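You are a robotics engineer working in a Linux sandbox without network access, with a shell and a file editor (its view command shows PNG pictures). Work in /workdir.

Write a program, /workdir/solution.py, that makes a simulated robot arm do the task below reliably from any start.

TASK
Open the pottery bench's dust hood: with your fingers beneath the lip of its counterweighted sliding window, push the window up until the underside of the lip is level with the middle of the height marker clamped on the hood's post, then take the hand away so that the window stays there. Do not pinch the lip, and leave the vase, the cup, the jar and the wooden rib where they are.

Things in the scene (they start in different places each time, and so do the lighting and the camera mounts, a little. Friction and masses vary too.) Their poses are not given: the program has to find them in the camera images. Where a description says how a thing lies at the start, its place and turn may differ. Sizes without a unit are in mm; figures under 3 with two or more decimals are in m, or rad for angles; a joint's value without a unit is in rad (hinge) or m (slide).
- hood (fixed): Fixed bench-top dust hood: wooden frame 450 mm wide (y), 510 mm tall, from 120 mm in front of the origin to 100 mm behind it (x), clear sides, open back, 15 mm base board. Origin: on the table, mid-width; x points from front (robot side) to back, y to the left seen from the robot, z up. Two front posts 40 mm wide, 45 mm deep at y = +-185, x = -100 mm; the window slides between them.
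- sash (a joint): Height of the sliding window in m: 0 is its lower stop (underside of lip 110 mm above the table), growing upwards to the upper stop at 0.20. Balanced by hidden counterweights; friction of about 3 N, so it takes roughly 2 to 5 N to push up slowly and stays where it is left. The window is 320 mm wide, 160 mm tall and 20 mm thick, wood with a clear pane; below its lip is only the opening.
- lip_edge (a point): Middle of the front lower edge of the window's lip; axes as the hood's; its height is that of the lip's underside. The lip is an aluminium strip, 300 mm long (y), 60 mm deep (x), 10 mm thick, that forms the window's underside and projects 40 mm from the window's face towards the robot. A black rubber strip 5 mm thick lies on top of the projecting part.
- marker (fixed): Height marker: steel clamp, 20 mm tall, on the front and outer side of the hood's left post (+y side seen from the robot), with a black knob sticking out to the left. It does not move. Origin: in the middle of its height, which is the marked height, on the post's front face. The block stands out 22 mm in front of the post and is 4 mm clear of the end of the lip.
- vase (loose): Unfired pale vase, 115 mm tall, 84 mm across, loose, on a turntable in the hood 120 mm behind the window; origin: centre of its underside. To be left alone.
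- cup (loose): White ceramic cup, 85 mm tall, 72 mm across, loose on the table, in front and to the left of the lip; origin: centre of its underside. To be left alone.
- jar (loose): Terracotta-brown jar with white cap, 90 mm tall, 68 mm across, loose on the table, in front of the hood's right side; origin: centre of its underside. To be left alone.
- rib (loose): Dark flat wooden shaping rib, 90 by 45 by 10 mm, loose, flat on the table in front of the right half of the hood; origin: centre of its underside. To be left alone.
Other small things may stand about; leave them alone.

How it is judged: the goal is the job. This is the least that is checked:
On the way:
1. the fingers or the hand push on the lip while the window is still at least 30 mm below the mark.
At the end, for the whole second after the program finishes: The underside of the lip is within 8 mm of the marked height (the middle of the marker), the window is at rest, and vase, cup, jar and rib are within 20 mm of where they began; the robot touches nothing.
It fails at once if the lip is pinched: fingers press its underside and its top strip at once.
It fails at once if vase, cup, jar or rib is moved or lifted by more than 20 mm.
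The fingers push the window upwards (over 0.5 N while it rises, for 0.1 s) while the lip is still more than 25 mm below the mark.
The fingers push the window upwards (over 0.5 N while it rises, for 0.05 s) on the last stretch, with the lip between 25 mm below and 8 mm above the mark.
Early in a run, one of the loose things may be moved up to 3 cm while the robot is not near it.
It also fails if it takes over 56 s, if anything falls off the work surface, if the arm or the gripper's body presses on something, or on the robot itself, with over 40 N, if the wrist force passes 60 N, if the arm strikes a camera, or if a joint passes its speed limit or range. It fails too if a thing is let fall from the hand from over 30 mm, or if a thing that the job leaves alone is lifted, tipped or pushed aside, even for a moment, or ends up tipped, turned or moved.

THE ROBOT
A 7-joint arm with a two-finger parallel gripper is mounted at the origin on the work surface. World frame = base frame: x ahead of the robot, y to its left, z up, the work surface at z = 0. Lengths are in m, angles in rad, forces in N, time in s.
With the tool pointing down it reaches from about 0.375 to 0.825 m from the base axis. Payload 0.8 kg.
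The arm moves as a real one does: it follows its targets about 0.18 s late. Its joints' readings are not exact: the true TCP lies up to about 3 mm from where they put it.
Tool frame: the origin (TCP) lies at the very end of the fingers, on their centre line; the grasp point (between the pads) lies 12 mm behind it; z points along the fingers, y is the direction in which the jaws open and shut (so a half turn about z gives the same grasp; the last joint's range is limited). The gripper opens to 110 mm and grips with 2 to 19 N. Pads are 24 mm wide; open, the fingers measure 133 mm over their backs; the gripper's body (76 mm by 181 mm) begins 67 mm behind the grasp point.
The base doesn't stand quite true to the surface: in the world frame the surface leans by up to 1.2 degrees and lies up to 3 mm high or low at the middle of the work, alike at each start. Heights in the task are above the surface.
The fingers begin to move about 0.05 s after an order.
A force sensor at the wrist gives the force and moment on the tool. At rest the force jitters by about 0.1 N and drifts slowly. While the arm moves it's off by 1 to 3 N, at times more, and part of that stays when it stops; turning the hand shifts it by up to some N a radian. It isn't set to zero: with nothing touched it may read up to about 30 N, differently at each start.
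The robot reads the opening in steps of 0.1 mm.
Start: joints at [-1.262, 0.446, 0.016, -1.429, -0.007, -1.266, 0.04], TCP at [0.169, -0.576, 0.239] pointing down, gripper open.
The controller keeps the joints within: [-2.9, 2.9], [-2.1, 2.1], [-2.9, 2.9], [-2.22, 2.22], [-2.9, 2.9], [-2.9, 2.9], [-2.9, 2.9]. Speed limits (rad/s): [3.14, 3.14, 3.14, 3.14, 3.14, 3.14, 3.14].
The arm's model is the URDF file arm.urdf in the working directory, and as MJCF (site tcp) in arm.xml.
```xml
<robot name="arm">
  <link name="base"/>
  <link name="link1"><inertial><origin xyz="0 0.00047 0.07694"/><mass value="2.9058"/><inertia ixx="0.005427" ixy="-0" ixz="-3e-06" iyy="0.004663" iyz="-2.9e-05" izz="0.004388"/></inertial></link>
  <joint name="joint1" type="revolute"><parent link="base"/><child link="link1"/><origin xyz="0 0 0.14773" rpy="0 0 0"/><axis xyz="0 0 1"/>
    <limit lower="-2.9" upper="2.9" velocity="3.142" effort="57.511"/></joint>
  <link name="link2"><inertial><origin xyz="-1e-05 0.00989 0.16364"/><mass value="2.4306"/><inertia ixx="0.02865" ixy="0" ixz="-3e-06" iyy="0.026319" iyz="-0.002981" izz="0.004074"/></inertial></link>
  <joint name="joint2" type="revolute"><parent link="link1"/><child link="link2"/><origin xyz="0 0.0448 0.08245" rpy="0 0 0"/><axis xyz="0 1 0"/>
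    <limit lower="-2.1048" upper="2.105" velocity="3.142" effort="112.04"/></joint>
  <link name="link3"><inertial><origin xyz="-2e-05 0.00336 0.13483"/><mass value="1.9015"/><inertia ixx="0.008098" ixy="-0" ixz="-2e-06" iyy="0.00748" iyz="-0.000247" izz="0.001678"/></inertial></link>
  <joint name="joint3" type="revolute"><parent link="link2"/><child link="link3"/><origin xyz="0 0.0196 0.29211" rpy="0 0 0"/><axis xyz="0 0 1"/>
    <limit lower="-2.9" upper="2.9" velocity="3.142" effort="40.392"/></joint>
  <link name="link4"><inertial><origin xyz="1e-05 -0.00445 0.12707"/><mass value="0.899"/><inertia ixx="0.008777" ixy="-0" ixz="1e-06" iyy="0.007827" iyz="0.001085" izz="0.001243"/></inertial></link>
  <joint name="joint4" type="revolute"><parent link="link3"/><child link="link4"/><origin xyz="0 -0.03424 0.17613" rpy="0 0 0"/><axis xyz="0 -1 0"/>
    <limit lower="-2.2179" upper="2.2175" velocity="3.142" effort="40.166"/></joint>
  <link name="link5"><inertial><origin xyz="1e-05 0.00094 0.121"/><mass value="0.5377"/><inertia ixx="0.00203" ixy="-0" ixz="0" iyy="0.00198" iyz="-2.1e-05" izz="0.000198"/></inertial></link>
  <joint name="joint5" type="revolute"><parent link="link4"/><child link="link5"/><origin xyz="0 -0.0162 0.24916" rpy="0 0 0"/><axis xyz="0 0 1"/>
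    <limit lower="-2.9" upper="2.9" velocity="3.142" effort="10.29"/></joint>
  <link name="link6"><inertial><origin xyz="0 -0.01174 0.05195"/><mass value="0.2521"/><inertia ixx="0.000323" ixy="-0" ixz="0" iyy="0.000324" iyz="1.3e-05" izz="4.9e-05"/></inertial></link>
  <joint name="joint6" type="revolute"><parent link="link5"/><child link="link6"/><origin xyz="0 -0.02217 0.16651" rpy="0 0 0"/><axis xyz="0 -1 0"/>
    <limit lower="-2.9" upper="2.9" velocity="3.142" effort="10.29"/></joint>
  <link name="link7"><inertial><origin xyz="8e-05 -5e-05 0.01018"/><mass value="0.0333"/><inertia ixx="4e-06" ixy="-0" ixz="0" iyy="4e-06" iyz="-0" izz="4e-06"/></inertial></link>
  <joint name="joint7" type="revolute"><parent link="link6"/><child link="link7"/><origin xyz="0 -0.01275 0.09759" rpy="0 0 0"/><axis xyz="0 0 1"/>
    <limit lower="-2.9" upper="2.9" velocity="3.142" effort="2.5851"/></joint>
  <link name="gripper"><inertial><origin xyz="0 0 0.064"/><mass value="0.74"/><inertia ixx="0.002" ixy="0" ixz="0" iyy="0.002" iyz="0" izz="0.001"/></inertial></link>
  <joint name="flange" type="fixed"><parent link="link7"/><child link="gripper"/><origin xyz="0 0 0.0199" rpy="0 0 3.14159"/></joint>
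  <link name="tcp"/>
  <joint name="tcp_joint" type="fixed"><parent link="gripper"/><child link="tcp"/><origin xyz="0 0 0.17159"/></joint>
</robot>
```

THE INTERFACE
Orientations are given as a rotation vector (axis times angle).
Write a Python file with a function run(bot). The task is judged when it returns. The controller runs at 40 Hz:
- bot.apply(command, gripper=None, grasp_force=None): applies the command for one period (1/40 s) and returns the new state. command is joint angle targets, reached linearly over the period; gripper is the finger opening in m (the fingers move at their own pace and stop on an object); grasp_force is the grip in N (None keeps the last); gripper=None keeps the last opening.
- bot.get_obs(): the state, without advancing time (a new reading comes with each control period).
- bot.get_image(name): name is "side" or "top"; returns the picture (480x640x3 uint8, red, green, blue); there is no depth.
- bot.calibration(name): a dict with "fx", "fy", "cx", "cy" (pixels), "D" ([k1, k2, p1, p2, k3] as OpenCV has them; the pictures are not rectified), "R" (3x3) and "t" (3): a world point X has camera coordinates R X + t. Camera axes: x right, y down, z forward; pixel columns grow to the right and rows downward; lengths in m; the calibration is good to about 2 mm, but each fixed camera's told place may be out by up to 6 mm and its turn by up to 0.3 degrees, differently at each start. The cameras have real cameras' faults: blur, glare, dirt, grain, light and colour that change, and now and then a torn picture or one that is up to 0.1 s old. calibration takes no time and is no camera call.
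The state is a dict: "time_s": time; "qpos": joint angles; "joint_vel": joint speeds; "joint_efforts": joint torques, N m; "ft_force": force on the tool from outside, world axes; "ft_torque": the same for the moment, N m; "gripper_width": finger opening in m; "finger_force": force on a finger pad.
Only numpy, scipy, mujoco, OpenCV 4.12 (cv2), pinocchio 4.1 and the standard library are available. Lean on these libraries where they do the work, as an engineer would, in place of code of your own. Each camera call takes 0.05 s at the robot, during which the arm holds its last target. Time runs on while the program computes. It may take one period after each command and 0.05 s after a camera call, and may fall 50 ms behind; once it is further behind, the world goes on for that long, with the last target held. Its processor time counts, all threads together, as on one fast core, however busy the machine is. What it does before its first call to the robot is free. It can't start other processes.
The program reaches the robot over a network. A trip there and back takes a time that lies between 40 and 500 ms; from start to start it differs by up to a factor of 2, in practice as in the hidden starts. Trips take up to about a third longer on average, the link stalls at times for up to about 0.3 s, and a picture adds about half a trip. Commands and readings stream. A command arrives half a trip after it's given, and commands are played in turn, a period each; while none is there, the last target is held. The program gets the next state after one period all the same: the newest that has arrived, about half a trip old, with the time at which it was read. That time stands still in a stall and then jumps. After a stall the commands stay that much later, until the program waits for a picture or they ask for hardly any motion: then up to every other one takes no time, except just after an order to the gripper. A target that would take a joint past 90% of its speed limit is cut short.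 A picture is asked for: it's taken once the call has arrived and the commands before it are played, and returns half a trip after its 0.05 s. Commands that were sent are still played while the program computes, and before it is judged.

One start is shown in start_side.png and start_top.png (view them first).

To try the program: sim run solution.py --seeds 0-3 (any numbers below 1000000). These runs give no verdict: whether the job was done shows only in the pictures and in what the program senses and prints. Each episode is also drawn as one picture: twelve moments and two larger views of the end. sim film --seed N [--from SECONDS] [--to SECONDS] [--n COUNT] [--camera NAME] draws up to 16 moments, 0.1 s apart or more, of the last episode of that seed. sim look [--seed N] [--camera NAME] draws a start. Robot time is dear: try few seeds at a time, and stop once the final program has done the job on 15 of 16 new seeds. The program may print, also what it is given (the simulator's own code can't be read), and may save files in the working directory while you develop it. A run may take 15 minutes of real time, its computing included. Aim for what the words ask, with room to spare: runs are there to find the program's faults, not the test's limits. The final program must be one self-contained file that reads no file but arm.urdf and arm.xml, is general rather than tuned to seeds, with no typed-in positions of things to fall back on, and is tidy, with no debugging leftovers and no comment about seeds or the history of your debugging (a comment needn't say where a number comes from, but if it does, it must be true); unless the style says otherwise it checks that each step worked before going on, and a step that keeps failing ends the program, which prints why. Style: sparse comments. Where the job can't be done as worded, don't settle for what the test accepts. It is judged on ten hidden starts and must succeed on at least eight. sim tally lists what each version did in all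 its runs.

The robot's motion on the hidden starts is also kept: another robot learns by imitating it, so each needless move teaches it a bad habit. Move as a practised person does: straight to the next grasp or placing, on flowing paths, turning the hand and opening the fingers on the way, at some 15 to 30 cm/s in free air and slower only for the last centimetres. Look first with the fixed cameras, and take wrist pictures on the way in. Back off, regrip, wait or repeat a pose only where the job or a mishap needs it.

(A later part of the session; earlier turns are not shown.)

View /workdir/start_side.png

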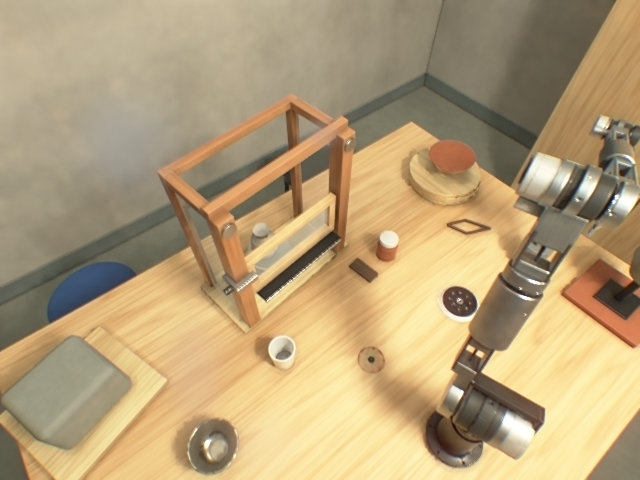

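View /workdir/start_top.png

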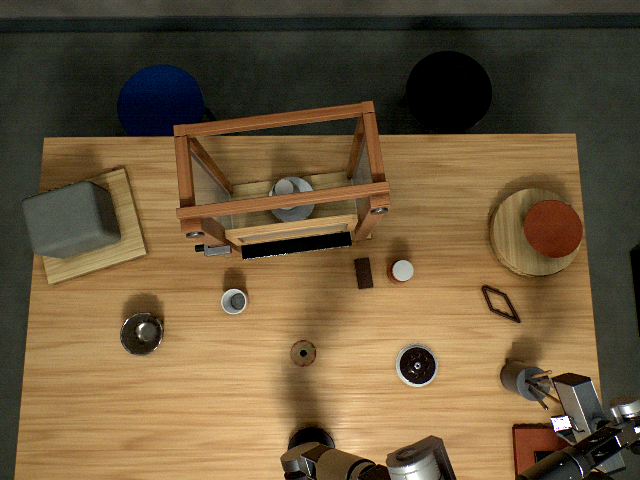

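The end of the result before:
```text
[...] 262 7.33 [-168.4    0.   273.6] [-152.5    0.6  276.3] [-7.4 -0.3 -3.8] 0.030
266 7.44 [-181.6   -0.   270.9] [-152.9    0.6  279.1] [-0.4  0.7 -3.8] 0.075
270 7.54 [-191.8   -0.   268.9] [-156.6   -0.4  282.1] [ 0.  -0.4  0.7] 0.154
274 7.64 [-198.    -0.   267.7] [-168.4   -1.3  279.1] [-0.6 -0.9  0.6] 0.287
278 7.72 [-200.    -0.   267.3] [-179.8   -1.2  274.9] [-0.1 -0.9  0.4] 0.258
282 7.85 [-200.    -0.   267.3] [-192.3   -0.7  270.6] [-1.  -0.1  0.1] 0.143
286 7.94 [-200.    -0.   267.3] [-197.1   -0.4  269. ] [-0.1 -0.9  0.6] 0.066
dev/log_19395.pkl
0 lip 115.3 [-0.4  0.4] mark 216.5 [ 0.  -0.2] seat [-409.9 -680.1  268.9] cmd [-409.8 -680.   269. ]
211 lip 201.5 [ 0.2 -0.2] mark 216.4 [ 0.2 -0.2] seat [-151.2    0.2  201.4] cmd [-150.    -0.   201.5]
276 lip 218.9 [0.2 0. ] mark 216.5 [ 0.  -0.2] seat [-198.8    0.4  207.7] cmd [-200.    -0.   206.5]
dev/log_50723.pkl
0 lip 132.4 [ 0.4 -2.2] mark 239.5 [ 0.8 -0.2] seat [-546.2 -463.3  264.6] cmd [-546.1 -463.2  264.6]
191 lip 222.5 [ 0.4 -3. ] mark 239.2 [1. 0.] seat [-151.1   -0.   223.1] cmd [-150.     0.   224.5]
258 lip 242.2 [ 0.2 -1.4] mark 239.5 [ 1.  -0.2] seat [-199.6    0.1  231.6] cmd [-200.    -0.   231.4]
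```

```bash
cd /workdir; PYTHONPATH=dev python3 - <<'E'
from ed import *
between('    def settle(','def plan_push','''    def settle(self):
        for waited in range(40):
            if abs(self.bot.apply(self.target)["joint_vel"]).max() < 0.06 and waited >= 5:
                return

    def shift(self, offsets, speed):
        start, axes = self.seat(self.target)
        points = paced(*curve(np.vstack([start, start + offsets])), speed)
        self.play(commands(self.track(points, axes)))
        self.settle()


''')
sub('arm.shift(hood.axes @ [-0.05, 0, -0.01], FREE_SPEED)','arm.shift(WAY_OUT @ hood.axes.T, FREE_SPEED)')
sub('TOLERANCE = 5 * MM\n','''TOLERANCE = 5 * MM
# Down first: fingers drawn straight back while loaded would drag the lip higher.
WAY_OUT = MM * np.array([(-7, 0, -16), (-25, 0, -20), (-55, 0, -20)])
''')
sub('''    corners += [hood.point(hood.lip - 0.02, out''','''    # The push eases outwards a little, so that the slanted fingers do not wedge against the lip.
    corners += [hood.point(hood.lip - 0.02, out''')
sub('hood.point(height)]','hood.point(height, out=0.0015)]')
sub('FORCE_LIMIT = 22.0','FORCE_LIMIT = 25.0')
save()
E
rm dev/log_*; cat solution.py dev/tail.py > dev/logged.py; sim run dev/logged.py --seeds 1,5,7; python3 dev/an.py 0 dev/log_*; python3 dev/an.py 4 dev/log_28524.pkl | tail -32;  sim film --seed 1 --from 9 --n 1 --camera side
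```

```text
seed 1: ran (9.59 s, 0.24 s of it while the program computed)
  peaks (forces smoothed over 0.04 s; joint_speed as a share of its limit): {'wrist_N': 8.31, 'joint_speed': 0.23}
  printed:
    lip at 125.0 mm, mark at 267.0 mm
    done: the lip rests +0.7 mm from the mark
    dev/log_28524.pkl [('side', 0.13), ('top', 0.34), ('side', 6.18), ('side', 8.25)]
seed 5: ran (9.87 s, 0.22 s of it while the program computed)
  peaks (forces smoothed over 0.04 s; joint_speed as a share of its limit): {'wrist_N': 9.55, 'joint_speed': 0.22}
  printed:
    lip at 105.7 mm, mark at 230.0 mm
    done: the lip rests +1.4 mm from the mark
    dev/log_59257.pkl [('side', 0.12), ('top', 0.48), ('side', 6.53), ('side', 8.53)]
seed 7: ran (9.14 s, 0.18 s of it while the program computed)
  peaks (forces smoothed over 0.04 s; joint_speed as a share of its limit): {'wrist_N': 9.41, 'joint_speed': 0.26}
  printed:
    lip at 131.3 mm, mark at 200.1 mm
    done: the lip rests +1.5 mm from the mark
    dev/log_71268.pkl [('side', 0.12), ('top', 0.3), ('side', 5.85), ('side', 7.81)]
seed 1 drawn, picture: /workdir/pics/film_15_1.png
seed 5 drawn, picture: /workdir/pics/film_15_5.png
seed 7 drawn, picture: /workdir/pics/film_15_7.png
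3 run
dev/log_28524.pkl
0 lip 125.0 [-0.2  0.4] mark 267.0 [-2.2  0.2] seat [-656.1 -533.6  270.8] cmd [-656.  -533.5  270.9]
217 lip 242.4 [-1.   0.6] mark 267.0 [-2.4  0.2] seat [-152.7    0.5  251.8] cmd [-151.5    0.   252. ]
292 lip 267.7 [-1.   0.4] mark 267.0 [-2.4  0.2] seat [-206.     0.1  256.8] cmd [-206.5   -0.   256.6]
dev/log_59257.pkl
0 lip 105.7 [-0.6  2.2] mark 230.0 [-0.4  0.4] seat [-514.6 -675.5  272. ] cmd [-514.6 -675.4  272.1]
225 lip 206.7 [-0.4  2.2] mark 230.0 [-0.4  0.2] seat [-152.1   -0.4  215.6] cmd [-151.5   -0.   215. ]
297 lip 231.4 [-0.2  2.6] mark 230.0 [-0.4  0.2] seat [-206.1    0.2  218.5] cmd [-206.5    0.   218.3]
dev/log_71268.pkl
0 lip 131.3 [ 0.2 -1.8] mark 200.1 [ 0.6 -2.2] seat [-491.2 -713.4  268.4] cmd [-491.1 -713.3  268.4]
208 lip 178.3 [ 0.  -0.8] mark 200.1 [ 0.4 -2.2] seat [-152.    -0.8  184.4] cmd [-151.5   -0.   185.1]
279 lip 201.6 [ 0.2 -1.2] mark 200.1 [ 0.6 -2.2] seat [-206.1    0.3  187.1] cmd [-206.5    0.   186.9]
166 4.75 [-150.2    0.   139.5] [-151.1   -0.1  123.4] [ 0.7 -0.1  0.5] 0.105
170 4.85 [-150.3    0.   146.9] [-150.4    0.3  129.3] [ 0.9 -0.4  0.3] 0.111
174 4.94 [-150.4    0.   156.5] [-150.5    0.2  134.3] [ 1.9 -0.3 -3.1] 0.168
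178 5.03 [-150.6    0.   168.8] [-151.1    0.3  139. ] [-0.  -0.8 -4.4] 0.173
182 5.15 [-150.7    0.   183.5] [-151.5    0.3  148. ] [ 0.1 -0.8 -4.3] 0.210
186 5.25 [-150.9    0.   198.5] [-151.9    0.4  158.3] [-0.2 -0.2 -6.1] 0.252
190 5.34 [-151.1    0.   213.4] [-152.1    0.4  170.2] [-1.5 -1.2 -5.4] 0.292
194 5.43 [-151.2    0.   228.4] [-152.2    0.4  183.6] [-2.1 -0.8 -5.9] 0.308
198 5.55 [-151.4   -0.   240.7] [-152.3    0.5  201. ] [-3.1 -0.6 -4.7] 0.303
202 5.65 [-151.5   -0.   248.5] [-152.4    0.5  216. ] [-4.4 -0.2 -5.8] 0.293
206 5.74 [-151.5    0.   251.9] [-152.5    0.5  229. ] [-6.3  0.2 -4.4] 0.255
210 5.85 [-151.5    0.   252. ] [-152.6    0.5  241.2] [-6.8 -0.2 -3.7] 0.176
214 5.95 [-151.5    0.   252. ] [-152.6    0.5  248.2] [-7.7  0.1 -3.4] 0.092
218 6.25 [-151.5    0.   252.4] [-152.7    0.6  251.9] [-7.   0.1 -3.2] 0.003
222 6.35 [-151.5    0.   255.6] [-152.7    0.5  251.9] [-7.  -0.3 -3.6] 0.001
226 6.44 [-151.5   -0.   260. ] [-152.7    0.6  252.1] [-6.6  0.  -3.7] 0.012
230 6.54 [-151.5    0.   264.3] [-152.7    0.6  253.7] [-6.3  0.2 -4.1] 0.051
234 6.64 [-151.5    0.   268.6] [-152.7    0.6  257.1] [-6.6 -0.1 -3.7] 0.074
238 6.74 [-151.5    0.   273. ] [-152.8    0.6  261.2] [-6.8 -0.6 -3.4] 0.075
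242 6.84 [-151.5    0.   276.2] [-152.8    0.6  265.3] [-7.1  0.3 -4.5] 0.076
246 6.93 [-151.5    0.   276.6] [-152.9    0.6  269.1] [-7.4  0.1 -3.9] 0.077
250 7.04 [-151.5    0.   276.6] [-152.9    0.6  273.3] [-7.4 -0.  -3.6] 0.058
254 7.14 [-152.3    0.   274.8] [-152.9    0.6  275.5] [-8.1 -0.1 -3. ] 0.021
258 7.25 [-155.1   -0.   269.5] [-152.9    0.6  276.1] [-8.2 -0.3 -3.2] 0.006
262 7.33 [-161.4    0.   261.8] [-153.     0.6  276.3] [-6.2  0.  -3.3] 0.034
266 7.44 [-174.5    0.   257.6] [-153.2    0.6  276.5] [-1.9  0.5 -1.4] 0.072
270 7.54 [-188.5   -0.   256.8] [-153.9   -0.9  274.8] [-0.4 -0.5  0.2] 0.123
274 7.64 [-198.5   -0.   256.6] [-160.6   -1.7  268.7] [-0.  -0.8  0.6] 0.245
278 7.72 [-204.5   -0.   256.6] [-172.7   -1.2  261.5] [ 0.3 -0.8  0. ] 0.305
282 7.85 [-206.5   -0.   256.6] [-189.9   -0.9  257.9] [-0.9 -0.   0.1] 0.210
286 7.94 [-206.5   -0.   256.6] [-198.4   -0.7  257.6] [ 0.1 -0.9  0.8] 0.135
290 8.03 [-206.5   -0.   256.6] [-203.4   -0.4  257.4] [-0.6 -0.4  0.3] 0.070
picture: /workdir/pics/part_0_1.png
```

View /workdir/pics/part_0_1.png

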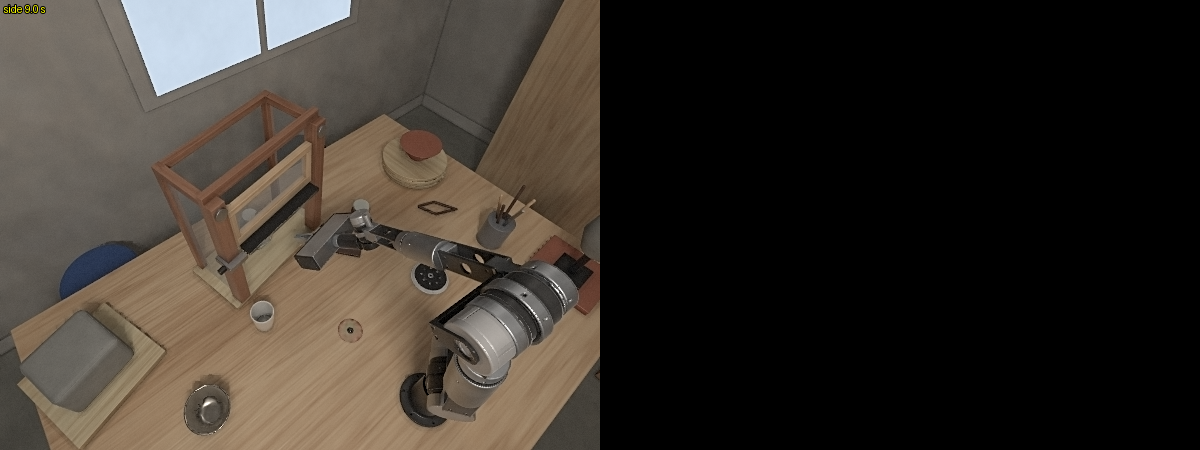

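```bash
cd /workdir; cat > dev/chk.py <<'E'
from off import *
import solution as S,inspect,re
exec(inspect.getsource(S.fit_frame).replace('[0.003] * 3 + [0.0025] * 3','[0.015] * 3 + [0.015] * 3'))
CALS=[pickle.load(open(f'dev/cap_{k}.pkl','rb'))['cal'] for k in range(8)]
Ts=[];Tt=[];R=[]
for f in sys.argv[1:]:
    a=cv2.imread(f)[-450:,:,::-1].astype('f4')/255;ims=[a[:,600:].copy(),a[:,:600].copy()];F=[]
    for C in CALS:
        cal=[{**C[n],'fx':C[n]['fx']*600/640,'fy':C[n]['fy']*600/640,'cx':299.5,'cy':224.5,'D':np.zeros(5)} for n in('side','top')]
        F.append(fit_frame(cal,ims,rough_poses(cal[1],ims[1])[0]))
    p,V,sh=max(F,key=lambda x:x[2]);v=V[0];im=ims[0]
    l,_=find_height(v,im,lip_likeness,lip_misfits);m,_=find_height(v,im,marker_likeness,marker_misfits)
    hs=l+np.linspace(-.006,.006,61)
    front=hs[band_misfit(v,im,hs,(20,120),MM*np.array([(-150,0),(-150,10)])).argmin()]
    blk=m+parts(v,im,m,marker_misfits)[0]*MM
    R.append([l-m,front-blk]);print(f,f'{sh:.2f} mark {m*1e3:.0f} same cues {(l-m)*1e3:+.1f}  lip front vs block {(front-blk)*1e3:+.1f}',parts(v,im,l,lip_misfits),parts(v,im,m,marker_misfits))
    y=np.arange(260,60,-.25)*MM;z=m+np.arange(110,-40,-.25)*MM;x=np.arange(-60,-210,-.25)*MM
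    Ts.append(sample(im,v.project(grid(-.1445,y,z).reshape(len(y),len(z),3))).transpose(1,0,2))
    Tt.append(sample(ims[1],V[1].project(grid(x,y,m+.01).reshape(len(x),len(y),3))))
print(np.mean(R,0)*1e3,np.std(R,0)*1e3)
s,t=np.mean(Ts,0),np.mean(Tt,0)
for h in(-10,10):s[(110-h)*4,::5]=(0,1,0)
for h in(-110,-144.5,-150):t[int((-60-h)*4),::5]=(0,1,0)
for h in(154,150):t[::5,(260-h)*4]=(0,1,0)
cv2.imwrite('dev/a.png',(np.hstack([s,t])[...,::-1]*380).clip(0,255).astype('u1'))
E
OPENBLAS_NUM_THREADS=1 python3 dev/chk.py pics/film_15_* pics/film_12_[23].png
```

View /workdir/dev/a.png

```text
pics/film_15_1.png 0.66 mark 266 same cues -0.1  lip front vs block +3.5 [-0.4  1.4] [-0.6  0. ]
pics/film_15_5.png 0.76 mark 229 same cues +2.0  lip front vs block +3.2 [-1.2  1.4] [-0.8  0.2]
pics/film_15_7.png 0.90 mark 200 same cues +1.4  lip front vs block +0.2 [ 0.8 -1.2] [ 0.2 -1.2]
pics/film_12_2.png 0.69 mark 229 same cues +1.0  lip front vs block +5.8 [ 0.4 -5.2] [ 0.8 -0.8]
pics/film_12_3.png 0.84 mark 237 same cues +2.7  lip front vs block +0.9 [ 0.4 -0.8] [ 0.2 -0.2]
[1.4 2.7] [0.9 2. ]
```

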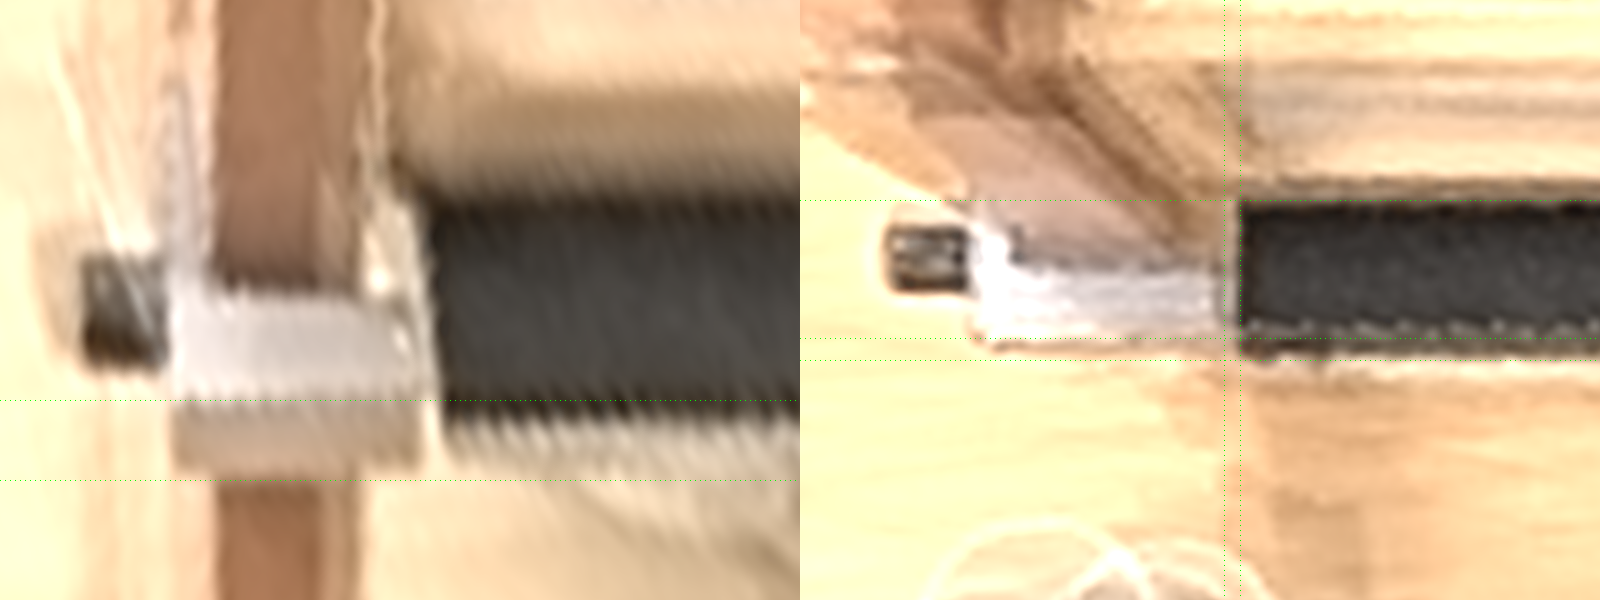

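```bash
cd /workdir; PYTHONPATH=dev python3 - <<'E'
from ed import *
between('    for _ in range(TRIES):\n        arm.play','        gap = hood.gap()\n        if abs','''    height = hood.mark - LAST_STRETCH
    for _ in range(TRIES):
        arm.play(plan_push(arm, hood, height))
        arm.settle()
        try:
            gap = hood.gap()
            # A much larger gap means that the fingers have missed or lost the lip.
            if MM < gap < 3 * LAST_STRETCH:
                arm.shift(gap * hood.axes[:, 2], TOUCH_SPEED)
                height += gap
        finally:
            arm.shift(WAY_OUT @ hood.axes.T, FREE_SPEED)
''')
sub('''                    self.bot.apply(back)
''','''                    self.bot.apply(back)
                    self.target = back
''')
save()
E
sed 's/arm.shift(gap \* hood.axes\[:, 2\], TOUCH_SPEED)/gap -= 0.008 * (_ == 0); &/' solution.py | cat - dev/tail.py > dev/short.py; sim run dev/short.py --seeds 4
rm dev/log_*; cat solution.py dev/tail.py > dev/logged.py; sim run dev/logged.py --seeds 103,139,141,142; python3 dev/an.py 0 dev/log_*
```

```text
seed 4: ran (12.77 s, 0.2 s of it while the program computed)
  peaks (forces smoothed over 0.04 s; joint_speed as a share of its limit): {'wrist_N': 9.16, 'joint_speed': 0.26}
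  printed:
    lip at 130.9 mm, mark at 261.7 mm
    done: the lip rests -2.1 mm from the mark
    dev/log_50274.pkl [('side', 0.12), ('top', 0.27), ('side', 6.34), ('side', 8.22), ('side', 9.78), ('side', 11.44)]
seed 4 drawn, picture: /workdir/pics/film_16_4.png
1 run
seed 103: ran (9.01 s, 0.18 s of it while the program computed)
  peaks (forces smoothed over 0.04 s; joint_speed as a share of its limit): {'wrist_N': 6.87, 'joint_speed': 0.3}
  printed:
    lip at 126.0 mm, mark at 227.4 mm
    done: the lip rests +1.4 mm from the mark
    dev/log_8041.pkl [('side', 0.12), ('top', 0.3), ('side', 5.49), ('side', 7.66)]
seed 139: ran (9.69 s, 0.22 s of it while the program computed)
  peaks (forces smoothed over 0.04 s; joint_speed as a share of its limit): {'wrist_N': 7.73, 'joint_speed': 0.33}
  printed:
    lip at 135.0 mm, mark at 259.7 mm
    done: the lip rests +0.3 mm from the mark
    dev/log_73423.pkl [('side', 0.14), ('top', 0.33), ('side', 6.38), ('side', 8.36)]
seed 141: ran (9.94 s, 0.23 s of it while the program computed)
  peaks (forces smoothed over 0.04 s; joint_speed as a share of its limit): {'wrist_N': 8.39, 'joint_speed': 0.32}
  printed:
    lip at 125.1 mm, mark at 233.4 mm
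    done: the lip rests +0.1 mm from the mark
    dev/log_96515.pkl [('side', 0.13), ('top', 0.33), ('side', 6.48), ('side', 8.6)]
seed 142: ran (9.13 s, 0.2 s of it while the program computed)
  peaks (forces smoothed over 0.04 s; joint_speed as a share of its limit): {'wrist_N': 7.12, 'joint_speed': 0.28}
  printed:
    lip at 120.6 mm, mark at 222.0 mm
    done: the lip rests +1.2 mm from the mark
    dev/log_49607.pkl [('side', 0.15), ('top', 0.35), ('side', 5.79), ('side', 7.78)]
seed 103 drawn, picture: /workdir/pics/film_20_103.png
seed 139 drawn, picture: /workdir/pics/film_20_139.png
seed 141 drawn, picture: /workdir/pics/film_20_141.png
seed 142 drawn, picture: /workdir/pics/film_20_142.png
4 run
dev/log_49607.pkl
0 lip 120.6 [ 0.4 -2.6] mark 222.0 [-0.4  0.2] seat [-616.8 -406.   269.5] cmd [-616.7 -405.9  269.5]
200 lip 202.9 [ 0.4 -2. ] mark 222.0 [-0.4  0.4] seat [-151.8    0.6  206.7] cmd [-151.5    0.   207. ]
271 lip 223.2 [ 0.2 -1.6] mark 221.9 [-0.4  0.2] seat [-206.1    0.   206.2] cmd [-206.5   -0.   206.1]
dev/log_73423.pkl
0 lip 135.0 [ 0.2 -1. ] mark 259.7 [ 0.4 -2.6] seat [-375.7 -743.6  266.7] cmd [-375.7 -743.5  266.7]
226 lip 241.0 [ 0.4 -1.8] mark 259.7 [ 0.4 -2.6] seat [-152.    -1.   244.5] cmd [-151.5   -0.   244.7]
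298 lip 260.0 [ 0.6 -1.4] mark 259.7 [ 0.4 -2.6] seat [-205.7    0.8  244.3] cmd [-206.5    0.   243.5]
dev/log_8041.pkl
0 lip 126.0 [-0.6  0.8] mark 227.4 [-6.  0.] seat [-572.8 -395.1  271.5] cmd [-572.7 -395.   271.6]
193 lip 203.2 [-0.8  0.4] mark 226.5 [-6.   0.2] seat [-151.7    0.6  211.8] cmd [-151.5    0.   212.4]
273 lip 228.5 [-1.   0.6] mark 226.8 [-6.   0.2] seat [-206.    -0.1  216.2] cmd [-206.5   -0.   216.2]
dev/log_96515.pkl
0 lip 125.1 [ 0.2 -0.6] mark 233.4 [-0.2  0. ] seat [-411.4 -783.6  268.7] cmd [-411.4 -783.5  268.7]
230 lip 211.4 [ 0.2 -1. ] mark 233.4 [-0.2 -0.2] seat [-151.9   -0.8  218.7] cmd [-151.5   -0.   218.4]
305 lip 233.5 [ 0.2 -0.4] mark 233.4 [-0.2 -0.2] seat [-206.     0.4  220.8] cmd [-206.5    0.   220.4]
```

View /workdir/pics/film_20_139.png

```bash
cd /workdir; f=$(sim film --seed 103 --from 0.6 --to 4.8 --n 12 --camera top | sed 's/picture: //'); cp $f dev/b.png; cat solution.py
```

View /workdir/dev/b.png

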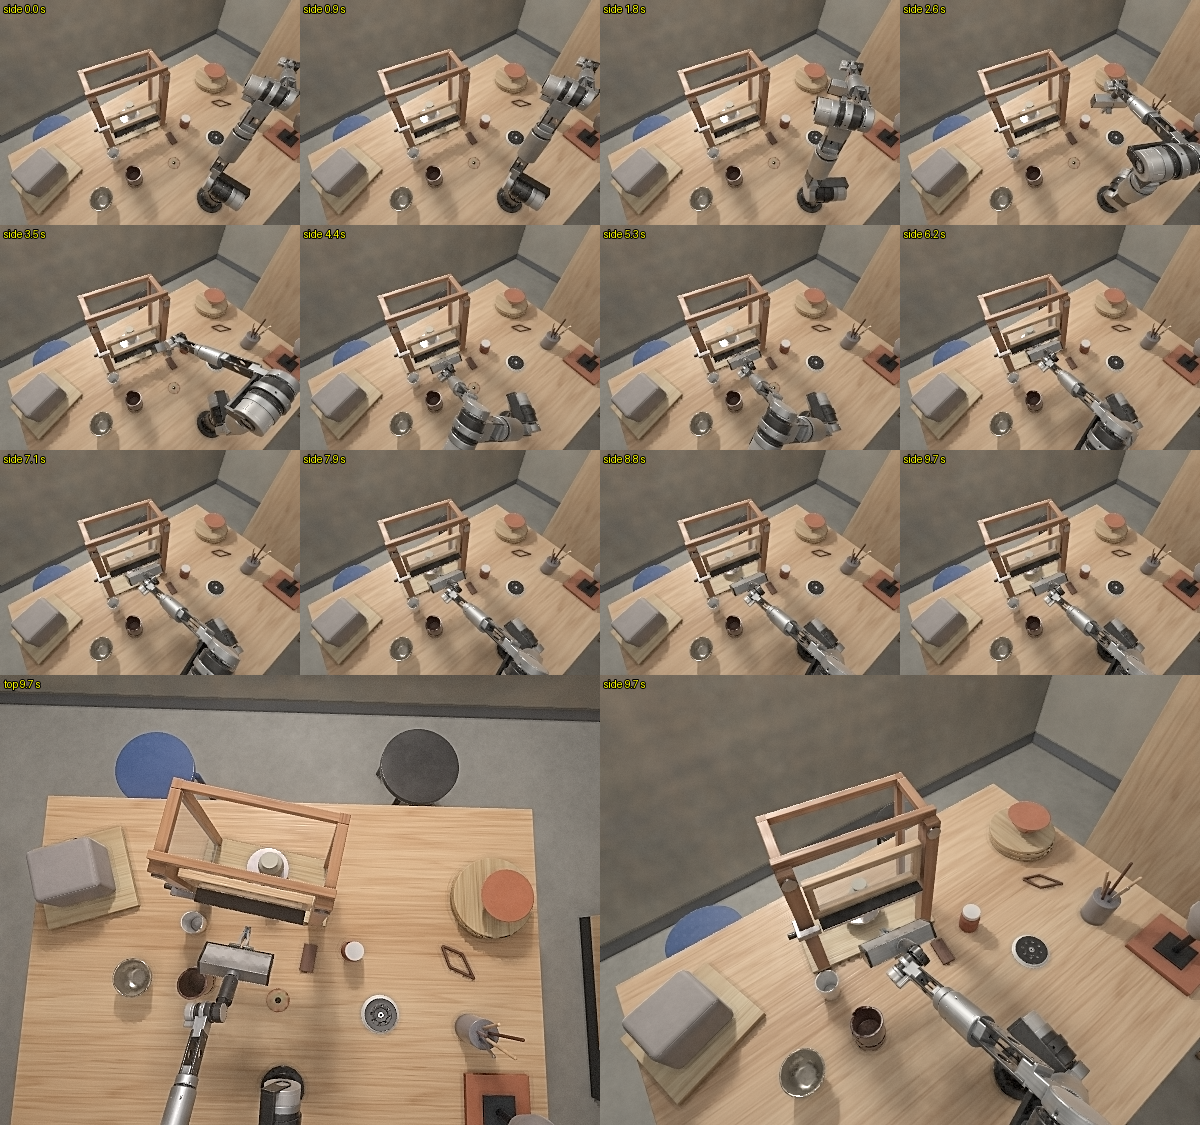

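```text
"""Push the dust hood's window up to the height marker, with shut fingers beneath its lip."""
import itertools

import cv2
import numpy as np
import pinocchio as pin
from scipy.interpolate import BSpline, CubicSpline
from scipy.linalg import block_diag, solve
from scipy.optimize import least_squares
from scipy.special import expit, ndtr

cv2.setNumThreads(1)

MM = 1e-3
PERIOD = 1 / 40
KNOT = 0.1
TRIES = 3
GAMMA = 2.2
LUMA = np.array([0.299, 0.587, 0.114])

# Shapes in the hood's frame. Bars are x, y and z ranges.
CROSS_BARS = [[(-97, -78), (-205, 205), (480, 510)], [(76.5, 94.5), (-178, 178), (467, 490)]]
LEFT_BARS = [[(-122.5, -77.5), (165, 205), (15, 490)], [(-77.5, 72.5), (178, 202.5), (467, 490)],
             [(72.5, 96.5), (178, 202), (15, 490)]]
BARS = MM * np.array(CROSS_BARS + LEFT_BARS + [[x, (-y[1], -y[0]), z] for x, y, z in LEFT_BARS])
POST_FACE = -122.5 * MM
LIP_FRONT = -150 * MM
KNOB_RADIUS = 9 * MM
# Edges that run along y, as (x, height above the lip's underside or above the mark).
LIP_EDGES = MM * np.array([(-110, 15), (-110, 39)])
RAIL_EDGES = MM * np.array([(-110, 140), (-110, 160), (-90, 160)])
MARKER_EDGES = MM * np.array([(-144.5, -10), (-144.5, 10), (-127, 10)])

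# The point of the fingers' upper edge that carries the lip, in the tool frame.
SEAT = MM * np.array([12, 0, -35])
# The elbow cannot fold enough for a level hand this near the base, so the fingers slant down.
SLANT = np.radians(45)
STEEPEST = np.radians(64)
TURN_WEIGHTS = np.array([16, 10, 20])
JOINT_LIMITS = np.array([2.9, 2.1, 2.9, 2.22, 2.9, 2.9, 2.9])

FREE_SPEED, PUSH_SPEED, TOUCH_SPEED = 0.28, 0.15, 0.05
ACCELERATION = 0.45
JOINT_SPEED = 1.6
FORCE_LIMIT = 25.0
LAST_STRETCH = 15 * MM
TOLERANCE = 5 * MM
# Down first: fingers drawn straight back while loaded would drag the lip higher.
WAY_OUT = MM * np.array([(-7, 0, -16), (-25, 0, -20), (-55, 0, -20)])


class Failure(Exception):
    pass


def rotation(vector):
    return pin.exp3(np.array(vector, float))


def grid(x, y, z):
    return np.stack(np.meshgrid(x, y, z, indexing="ij"), -1).reshape(-1, 3)


def sample(image, pixels):
    rows = pixels.reshape(-1, pixels.shape[-2], 2).astype(np.float32)
    colours = cv2.remap(image, rows, None, cv2.INTER_CUBIC, borderMode=cv2.BORDER_REPLICATE)
    return colours.reshape(*pixels.shape[:-1], 3).clip(0)


def picture(bot, name):
    return bot.get_image(name).astype(np.float32) / 255


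def hood_frame(pose):
    return rotation([pose[3], pose[4], 0]) @ rotation([0, 0, pose[5]]), pose[:3]


class View:
    """A camera as seen from the hood's frame, with a small correction to its mounting."""

    def __init__(self, calibration, pose=np.zeros(6), correction=np.zeros(6)):
        axes, origin = hood_frame(pose)
        turn = rotation(correction[3:])
        self.calibration = calibration
        self.R = turn @ calibration["R"] @ axes
        self.t = turn @ (calibration["R"] @ origin + calibration["t"] + correction[:3])
        self.eye = -self.R.T @ self.t

    def project(self, points):
        c = self.calibration
        k1, k2, p1, p2, k3 = c["D"]
        local = points @ self.R.T + self.t
        x, y = local[..., 0] / local[..., 2], local[..., 1] / local[..., 2]
        r = x * x + y * y
        gain = 1 + r * (k1 + r * (k2 + r * k3)) + 2 * (p1 * y + p2 * x)
        return np.stack([c["fx"] * (x * gain + p2 * r) + c["cx"],
                         c["fy"] * (y * gain + p1 * r) + c["cy"]], -1)


def rough_poses(calibration, image):
    """The likeliest places of the reddish ring of bars at the top of the hood."""
    step, half = 6 * MM, 46
    xs, ys = np.arange(0.1, 1.3, step), np.arange(-0.7, 0.7, step)
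    plane = grid(xs, ys, 0.485).reshape(len(xs), len(ys), 3)
    flat = sample(cv2.GaussianBlur(image, (0, 0), 1.3), View(calibration).project(plane))
    redness = (flat[..., 0] - flat[..., 1]) / (flat.sum(2) + 0.12)
    redness = np.tanh(30 * cv2.morphologyEx(redness, cv2.MORPH_TOPHAT, np.ones((9, 9))))
    u, v = np.mgrid[-half:half + 1, -half:half + 1] * step
    found = []
    for yaw in np.radians(np.arange(-34, 35, 2)):
        x, y = np.cos(yaw) * u + np.sin(yaw) * v, np.cos(yaw) * v - np.sin(yaw) * u
        off = abs(np.maximum(abs(x) - 85 * MM, abs(y) - 191 * MM))
        bar, beside = off < 12 * MM, (off > 14 * MM) & (off < 30 * MM)
        template = (bar / bar.mean() - beside / beside.mean()).astype(np.float32)
        match = cv2.matchTemplate(redness, template, cv2.TM_CCOEFF_NORMED)
        _, score, _, (j, i) = cv2.minMaxLoc(match)
        found.append((score, xs[i + half], ys[j + half], yaw))
    return [np.array([x, y, 0, 0, 0, yaw]) for _, x, y, yaw in sorted(found, reverse=True)[:4]]


def outline(view):
    """Short visible pieces of the bars' silhouettes, as pairs of end points."""
    pieces = []
    for bar, axis, a, b in itertools.product(BARS, range(3), (0, 1), (0, 1)):
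        facing = view.eye < bar[:, 0], view.eye > bar[:, 1]
        j, k = (axis + 1) % 3, (axis + 2) % 3
        low, high = bar[axis]
        if facing[a][j] != facing[b][k] and high - low > 0.1:
            count = int((high - low) / (0.04 if axis == 2 else 0.025))
            line = np.empty((count + 1, 3))
            line[:, axis] = np.linspace(low + 4 * MM, high - 4 * MM, count + 1)
            line[:, j], line[:, k] = bar[j, a], bar[k, b]
            pieces += zip(line, line[1:])
    pieces = np.array(pieces)
    rays = pieces.reshape(-1, 3) - view.eye
    cuts = (BARS - view.eye[:, None]) / rays[:, None, :, None]
    enter, leave = cuts.min(3).max(2), cuts.max(3).min(2)
    hidden = (enter < leave) & (enter < 0.998)
    return pieces[~hidden.reshape(len(pieces), -1).any(1)]


def edge_strength(image, ends, reach, gamma):
    along = ends[:, 1] - ends[:, 0]
    normals = along[:, ::-1] * [1, -1] / np.linalg.norm(along, axis=1, keepdims=True)
    offsets = np.arange(-reach - 0.75, reach + 0.76, 0.25)
    feet = np.linspace(ends[:, 0], ends[:, 1], 8, axis=1)
    pixels = feet[:, :, None] + normals[:, None, None] * offsets[:, None]
    colours = sample(image, pixels).mean(1) ** gamma
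    return normals, offsets[2:-2], np.linalg.norm(colours[:, 4:] - colours[:, :-4], axis=2)


def best_shift(image, ends):
    """The shift in pixels that lays most of the outline on edges."""
    normals, offsets, strength = edge_strength(image, ends, 14, 1)
    strength /= strength + 1.5 * strength.mean(1, keepdims=True) + 1e-6
    shifts = np.mgrid[-9:10, -9:10].reshape(2, -1).T
    index = np.rint((shifts @ normals.T - offsets[0]) * 4).astype(int)
    return shifts[strength[np.arange(len(ends)), index].sum(1).argmax()]


def nearest_edges(image, ends, reach):
    normals, offsets, strength = edge_strength(image, ends, reach, GAMMA)
    inner = strength[:, 1:-1]
    is_peak = (inner >= strength[:, 2:]) & (inner > strength[:, :-2])
    score = is_peak * inner * np.exp(-0.5 * (offsets[1:-1] / reach) ** 2)
    peak, best = score.argmax(1) + 1, score.max(1)
    before, at, after = (strength[np.arange(len(ends)), peak + i] for i in (-1, 0, 1))
    fine = np.clip((after - before) / np.maximum(2 * at - before - after, 1e-9), -1, 1) / 8
    pixels = ends.mean(1) + normals * (offsets[peak] + fine)[:, None]
    return pixels, normals, best / (best + 0.7 * np.median(best) + 1e-9)


def share_on_edges(view, image):
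    _, offsets, strength = edge_strength(image, view.project(outline(view)), 10, 1)
    return np.mean(strength[:, len(offsets) // 2] > 1.3 * strength.mean(1))


def fit_frame(calibrations, images, guess):
    """The hood's pose, the side and top views, and the share of the outline that fits."""
    prior = np.r_[guess, np.zeros(12)]
    spread = np.r_[0.05, 0.05, 0.004, 0.012, 0.012, 0.1, ([0.003] * 3 + [0.0025] * 3) * 2]

    def views(p):
        return [View(c, p[:6], e) for c, e in zip(calibrations, p[6:].reshape(2, 6))]

    def residuals(p):
        miss = np.concatenate([((view.project(points) - pixels) * normals).sum(1) * 4 / reach
                               for view, (points, pixels, normals, _) in zip(views(p), matches)])
        weights = np.concatenate([match[3] for match in matches])
        return np.r_[np.sign(miss) * np.sqrt(np.log1p(miss ** 2)) * weights, (p - prior) / spread]

    fit = prior
    for reach, align in ((3, True), (2.5, True), (1.5, False), (1.2, False)):
        matches = []
        for view, image in zip(views(fit), images):
            pieces = outline(view)
            ends = view.project(pieces)
            if align:
                ends += best_shift(image, ends)
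            matches.append((pieces.mean(1), *nearest_edges(image, ends, reach)))
        fit = least_squares(residuals, fit, x_scale=spread, method="lm", ftol=1e-3).x
    return fit[:6], views(fit), min(map(share_on_edges, views(fit), images))


def find_frame(calibrations, images):
    fits = []
    for guess in rough_poses(calibrations[1], images[1]):
        fits.append(fit_frame(calibrations, images, guess))
        if fits[-1][2] > 0.65:
            break
    return max(fits, key=lambda fit: fit[2])


def patch_colours(view, image, heights, x, y, z):
    """Mean colour of a patch (given in mm) when raised to each of the heights."""
    points = MM * grid(x, y, z) + heights[:, None, None] * [0, 0, 1]
    return sample(image, view.project(points)).mean(1) + 0.04


def lip_likeness(view, image, heights):
    """A black strip that ends sharply at the window's wood."""
    def colours(x, z):
        return np.log(patch_colours(view, image, heights, x, np.arange(85, 136, 4), z))

    strip = colours([-116, -124, -132, -140, -145], 15)
    step = (colours(-110, [19, 22]) - colours([-112.5, -114.5], 15)) @ LUMA
    in_front = (colours([-152, -155], 0) - strip) @ LUMA
    woodiness = (colours(-110, [22, 28, 34]) - strip) @ [1, 0, -1]
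    return step + in_front + woodiness


def marker_likeness(view, image, heights):
    """A dark knob beside a block that is greyer than the post."""
    def light(x, y):
        return np.log(patch_colours(view, image, heights, x, y, 0) @ LUMA)

    def redness(x, z):
        colours = patch_colours(view, image, heights, x, np.arange(171, 200, 4), z)
        return np.log(colours[:, 0] / colours[:, 1])

    across, along = [-128, -125, -120, -117], [225, 229, 233]
    around = [light([-138, -135], along), light([-110, -107], along), light(across, [245, 248])]
    knob = np.min(around, 0) - light(across, along)
    post = np.minimum(redness(-122.5, [16, 22, 28]), redness(-144.5, [-22, -28, -34]))
    return knob + 3 * (post - redness([-142, -138, -134], 10))


def band_misfit(view, image, heights, span, edges, glints=()):
    """How badly blurred bands between the edges explain the picture, at each height."""
    def on_post_face(corners, height):
        x, z = np.reshape(corners, (-1, 2)).T
        eye_x, _, eye_z = view.eye
        return eye_z + (z + height - eye_z) * (POST_FACE - eye_x) / (x - eye_x)

    blur = 2.8 * MM
    middle = on_post_face(edges, heights.mean())
    zs = np.arange(middle.min() - 15 * MM, middle.max() + 15 * MM, MM)
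    ys = np.arange(*span) * MM
    plane = grid(POST_FACE, ys, zs).reshape(len(ys), len(zs), 3)
    grey = np.minimum(sample(image, view.project(plane)) @ LUMA, 1)
    # Pixels near white stand for more light than they show.
    profile = (grey ** GAMMA + grey ** 30).mean(0)
    profile /= profile.mean()
    misfit = []
    for height in heights:
        steps = ndtr((zs[:, None] - on_post_face(edges, height)) / blur)
        lines = np.exp(-0.5 * ((zs[:, None] - on_post_face(glints, height)) / blur) ** 2)
        basis = np.column_stack([np.ones(len(zs)), steps, lines])
        fitted = basis @ np.linalg.lstsq(basis, profile, rcond=None)[0]
        misfit.append(np.mean((profile - fitted) ** 2))
    return np.log(np.array(misfit) + 0.03 ** 2)


def lip_misfits(view, image, heights):
    return [band_misfit(view, image, heights, (20, 125), LIP_EDGES),
            band_misfit(view, image, heights, (20, 125), RAIL_EDGES)]


def marker_misfits(view, image, heights):
    axis = np.array([POST_FACE, 0])
    across = np.array([view.eye[2] - heights.mean(), POST_FACE - view.eye[0]])
    across *= KNOB_RADIUS / np.linalg.norm(across)
    return [band_misfit(view, image, heights, (171, 199), MARKER_EDGES, MARKER_EDGES[1]),
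            band_misfit(view, image, heights, (226, 236), [axis - across, axis + across], axis)]


def find_height(view, image, likeness, misfits):
    """A part's height, and how far the median of its three cues lies from that."""
    heights = np.arange(95, 325) * MM
    height = rough = heights[likeness(view, image, heights).argmax()]
    for reach in (9 * MM, 5 * MM):
        heights = height + np.linspace(-reach, reach, 31)
        first, second = misfits(view, image, heights)
        height = heights[(first + second).argmin()]
    cues = rough, heights[first.argmin()], heights[second.argmin()]
    return height, abs(np.median(cues) - height)


class Hood:
    """The hood's pose and the heights of its lip and its mark."""

    def __init__(self, bot):
        self.bot = bot
        names = "side", "top"
        calibrations = [bot.calibration(name) for name in names]
        for _ in range(2 * TRIES):
            images = [picture(bot, name) for name in names]
            pose, views, share = find_frame(calibrations, images)
            if share < 0.48:
                continue
            self.axes, self.origin = hood_frame(pose)
            self.view, image = views[0], images[0]
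            self.lip, lip_doubt = find_height(self.view, image, lip_likeness, lip_misfits)
            self.mark, mark_doubt = find_height(self.view, image, marker_likeness, marker_misfits)
            if max(lip_doubt, mark_doubt) < TOLERANCE and self.mark > self.lip:
                return
        raise Failure("the hood, its lip or its marker cannot be made out in the pictures")

    def gap(self):
        """Look again; how far the lip is below the mark."""
        for _ in range(2 * TRIES):
            image = picture(self.bot, "side")
            self.lip, doubt = find_height(self.view, image, lip_likeness, lip_misfits)
            mark, _ = find_height(self.view, image, marker_likeness, marker_misfits)
            if doubt < TOLERANCE and abs(mark - self.mark) < TOLERANCE:
                return (mark + self.mark) / 2 - self.lip
        raise Failure("the pictures keep disagreeing about the heights of the lip and the marker")

    def point(self, height, out=0.0, left=0.0):
        """A world point, placed relative to the track of the middle of the lip's edge."""
        return self.origin + self.axes @ [LIP_FRONT - out, left, height]


def curve(corners):
    """Close-set points of a smooth curve that rounds the corners, and the way along it."""
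    degree = min(2, len(corners) - 1)
    spans = len(corners) - degree
    knots = np.r_[[0] * degree, np.arange(spans + 1), [spans] * degree]
    points = BSpline(knots, np.array(corners), degree)(np.linspace(0, spans, 60 * spans))
    return points, np.r_[0, np.cumsum(np.linalg.norm(np.diff(points, axis=0), axis=1))]


def paced(points, way, speeds):
    """Points one KNOT apart in time, from rest to rest within the given speeds."""
    speeds = np.full(len(way), speeds)
    speeds[[0, -1]] = 0
    speeds = np.sqrt((speeds ** 2 + 2 * ACCELERATION * abs(way[:, None] - way)).min(1))
    times = np.r_[0, np.cumsum(2 * np.diff(way) / (speeds[1:] + speeds[:-1]))]
    count = max(int(times[-1] / KNOT) + 2, 4)
    return CubicSpline(times, points, bc_type="clamped")(np.linspace(0, times[-1], count))


def commands(joints):
    """One joint target per period through the knots."""
    knot = max(KNOT, abs(np.diff(joints, axis=0)).max() / JOINT_SPEED)
    times = np.arange(len(joints)) * knot
    ticks = np.linspace(0, times[-1], round(times[-1] / PERIOD) + 1)
    return CubicSpline(times, joints, bc_type="clamped")(ticks[1:])


class Arm:
    def __init__(self, bot):
        self.model = pin.buildModelFromUrdf("arm.urdf")
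        tcp = self.model.frames[self.model.getFrameId("tcp")]
        placement = tcp.placement * pin.SE3(np.eye(3), SEAT)
        self.frame = self.model.addFrame(
            pin.Frame("seat", tcp.parentJoint, placement, pin.FrameType.OP_FRAME))
        self.data = self.model.createData()
        self.bot = bot
        self.target = np.array(bot.get_obs()["qpos"])

    def seat(self, q):
        pin.framesForwardKinematics(self.model, self.data, q)
        pose = self.data.oMf[self.frame]
        return pose.translation.copy(), pose.rotation.copy()

    def linearise(self, q, point, axes, firmness):
        """Normal equations that draw the seat to a pose and keep the joints off their limits."""
        position, hand = self.seat(q)
        error = np.r_[hand.T @ (point - position), pin.log3(hand.T @ axes)]
        jacobian = pin.computeFrameJacobian(self.model, self.data, q, self.frame, pin.LOCAL)
        weights = np.r_[3000, 3000, 3000, firmness * TURN_WEIGHTS]
        excess = (abs(q) - JOINT_LIMITS + 0.08) / 0.02
        rows = np.vstack([weights[:, None] * jacobian, np.diag(np.sign(q) * expit(excess) / 0.02)])
        return rows.T @ rows, rows.T @ np.r_[weights * error, -np.logaddexp(0, excess)]

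    def track(self, points, axes, firmness=1.0):
        """The calmest joint path that takes the seat through the points."""
        count = len(points)
        firmness = np.full(count, firmness)
        rate = np.diff(np.eye(count), axis=0) / KNOT
        change = np.diff(rate, axis=0, prepend=0, append=0) / KNOT
        unrest = np.kron(rate.T @ rate + 0.15 * change.T @ change, np.eye(7))
        joints = np.tile(self.target, (count, 1))
        for damping in np.r_[np.full(15, 0.5), np.geomspace(0.5, 2000, 25)]:
            blocks, pulls = zip(*(self.linearise(q, point, axes, firm) for q, point, firm
                                  in zip(joints[1:], points[1:], firmness[1:])))
            matrix = block_diag(*blocks) + unrest[7:, 7:] + damping * np.eye(7 * count - 7)
            step = solve(matrix, np.ravel(pulls) - unrest[7:] @ joints.ravel(), assume_a="pos")
            joints[1:] += step.reshape(-1, 7) / max(1, abs(step).max() / 0.3)
            if abs(step).max() < 5e-3:
                break
        miss = max(np.linalg.norm(self.seat(q)[0] - point) for q, point in zip(joints, points))
        if miss > 2 * MM or (abs(joints) > JOINT_LIMITS - 0.02).any():
            raise Failure("the lip is out of the arm's reach")
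        return joints

    def play(self, targets):
        """Follow the targets with the fingers shut; back out if something blocks the way."""
        rest = np.array(self.bot.get_obs()["ft_force"])
        for i, q in enumerate(targets):
            state = self.bot.apply(q, gripper=0.0, grasp_force=5.0)
            self.target = q
            if np.linalg.norm(state["ft_force"] - rest) > FORCE_LIMIT:
                for back in targets[i::-1][:30]:
                    self.bot.apply(back)
                    self.target = back
                raise Failure("the hand met far more resistance than the window should give")

    def settle(self):
        for waited in range(40):
            if abs(self.bot.apply(self.target)["joint_vel"]).max() < 0.06 and waited >= 5:
                return

    def shift(self, offsets, speed):
        start, axes = self.seat(self.target)
        points = paced(*curve(np.vstack([start, start + offsets])), speed)
        self.play(commands(self.track(points, axes)))
        self.settle()


def plan_push(arm, hood, height):
    """One sweep: over the things on the bench, down in front of the lip, under it and up."""
    start, edge = arm.seat(arm.target)[0], hood.point(hood.lip)
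    corners = [start]
    if np.linalg.norm(edge - start) > 0.25:
        over = hood.point(start[2], out=0.07, left=0.25 * (start - edge) @ hood.axes[:, 1])
        corners += [start + 0.25 * (over - start) + [0, 0, 0.06], over,
                    hood.point(hood.lip + 0.05, out=0.055)]
    # The push eases outwards a little, so that the slanted fingers do not wedge against the lip.
    corners += [hood.point(hood.lip - 0.02, out=0.04), hood.point(hood.lip - 0.02),
                hood.point(min(hood.lip, height) - 0.003), hood.point(height, out=0.0015)]
    points, way = curve(corners)
    to_go = way[np.linalg.norm(points - edge, axis=1).argmin()] - way
    speeds = np.minimum(TOUCH_SPEED + 2.5 * np.maximum(abs(to_go) - 0.008, 0),
                        np.where(to_go > 0, FREE_SPEED, PUSH_SPEED))
    points = paced(points, way, speeds)

    distance = np.minimum.accumulate(np.linalg.norm(points - edge, axis=1))
    axes = hood.axes @ rotation([0, np.pi / 2 + SLANT, 0]) @ rotation([0, 0, np.pi])
    joints = arm.track(points, axes, np.exp(-(distance / 0.13) ** 2))
    if -arm.seat(joints[distance.argmin()])[1][2, 2] > np.sin(STEEPEST):
        raise Failure("the hood is too near for the fingers to get beneath the lip")
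    return commands(joints)


def open_hood(bot):
    arm = Arm(bot)
    hood = Hood(bot)
    print(f"lip at {hood.lip / MM:.1f} mm, mark at {hood.mark / MM:.1f} mm")
    height = hood.mark - LAST_STRETCH
    for _ in range(TRIES):
        arm.play(plan_push(arm, hood, height))
        arm.settle()
        try:
            gap = hood.gap()
            # A much larger gap means that the fingers have missed or lost the lip.
            if MM < gap < 3 * LAST_STRETCH:
                arm.shift(gap * hood.axes[:, 2], TOUCH_SPEED)
                height += gap
        finally:
            arm.shift(WAY_OUT @ hood.axes.T, FREE_SPEED)
        gap = hood.gap()
        if abs(gap) <= TOLERANCE:
            return gap
        if gap < 0:
            raise Failure(f"the lip ended {-gap / MM:.1f} mm above the mark")
    raise Failure(f"the lip is still {gap / MM:.1f} mm below the mark after {TRIES} pushes")


def run(bot):
    try:
        print(f"done: the lip rests {-open_hood(bot) / MM:+.1f} mm from the mark")
    except Failure as failure:
        print(f"stopped: {failure}")
```

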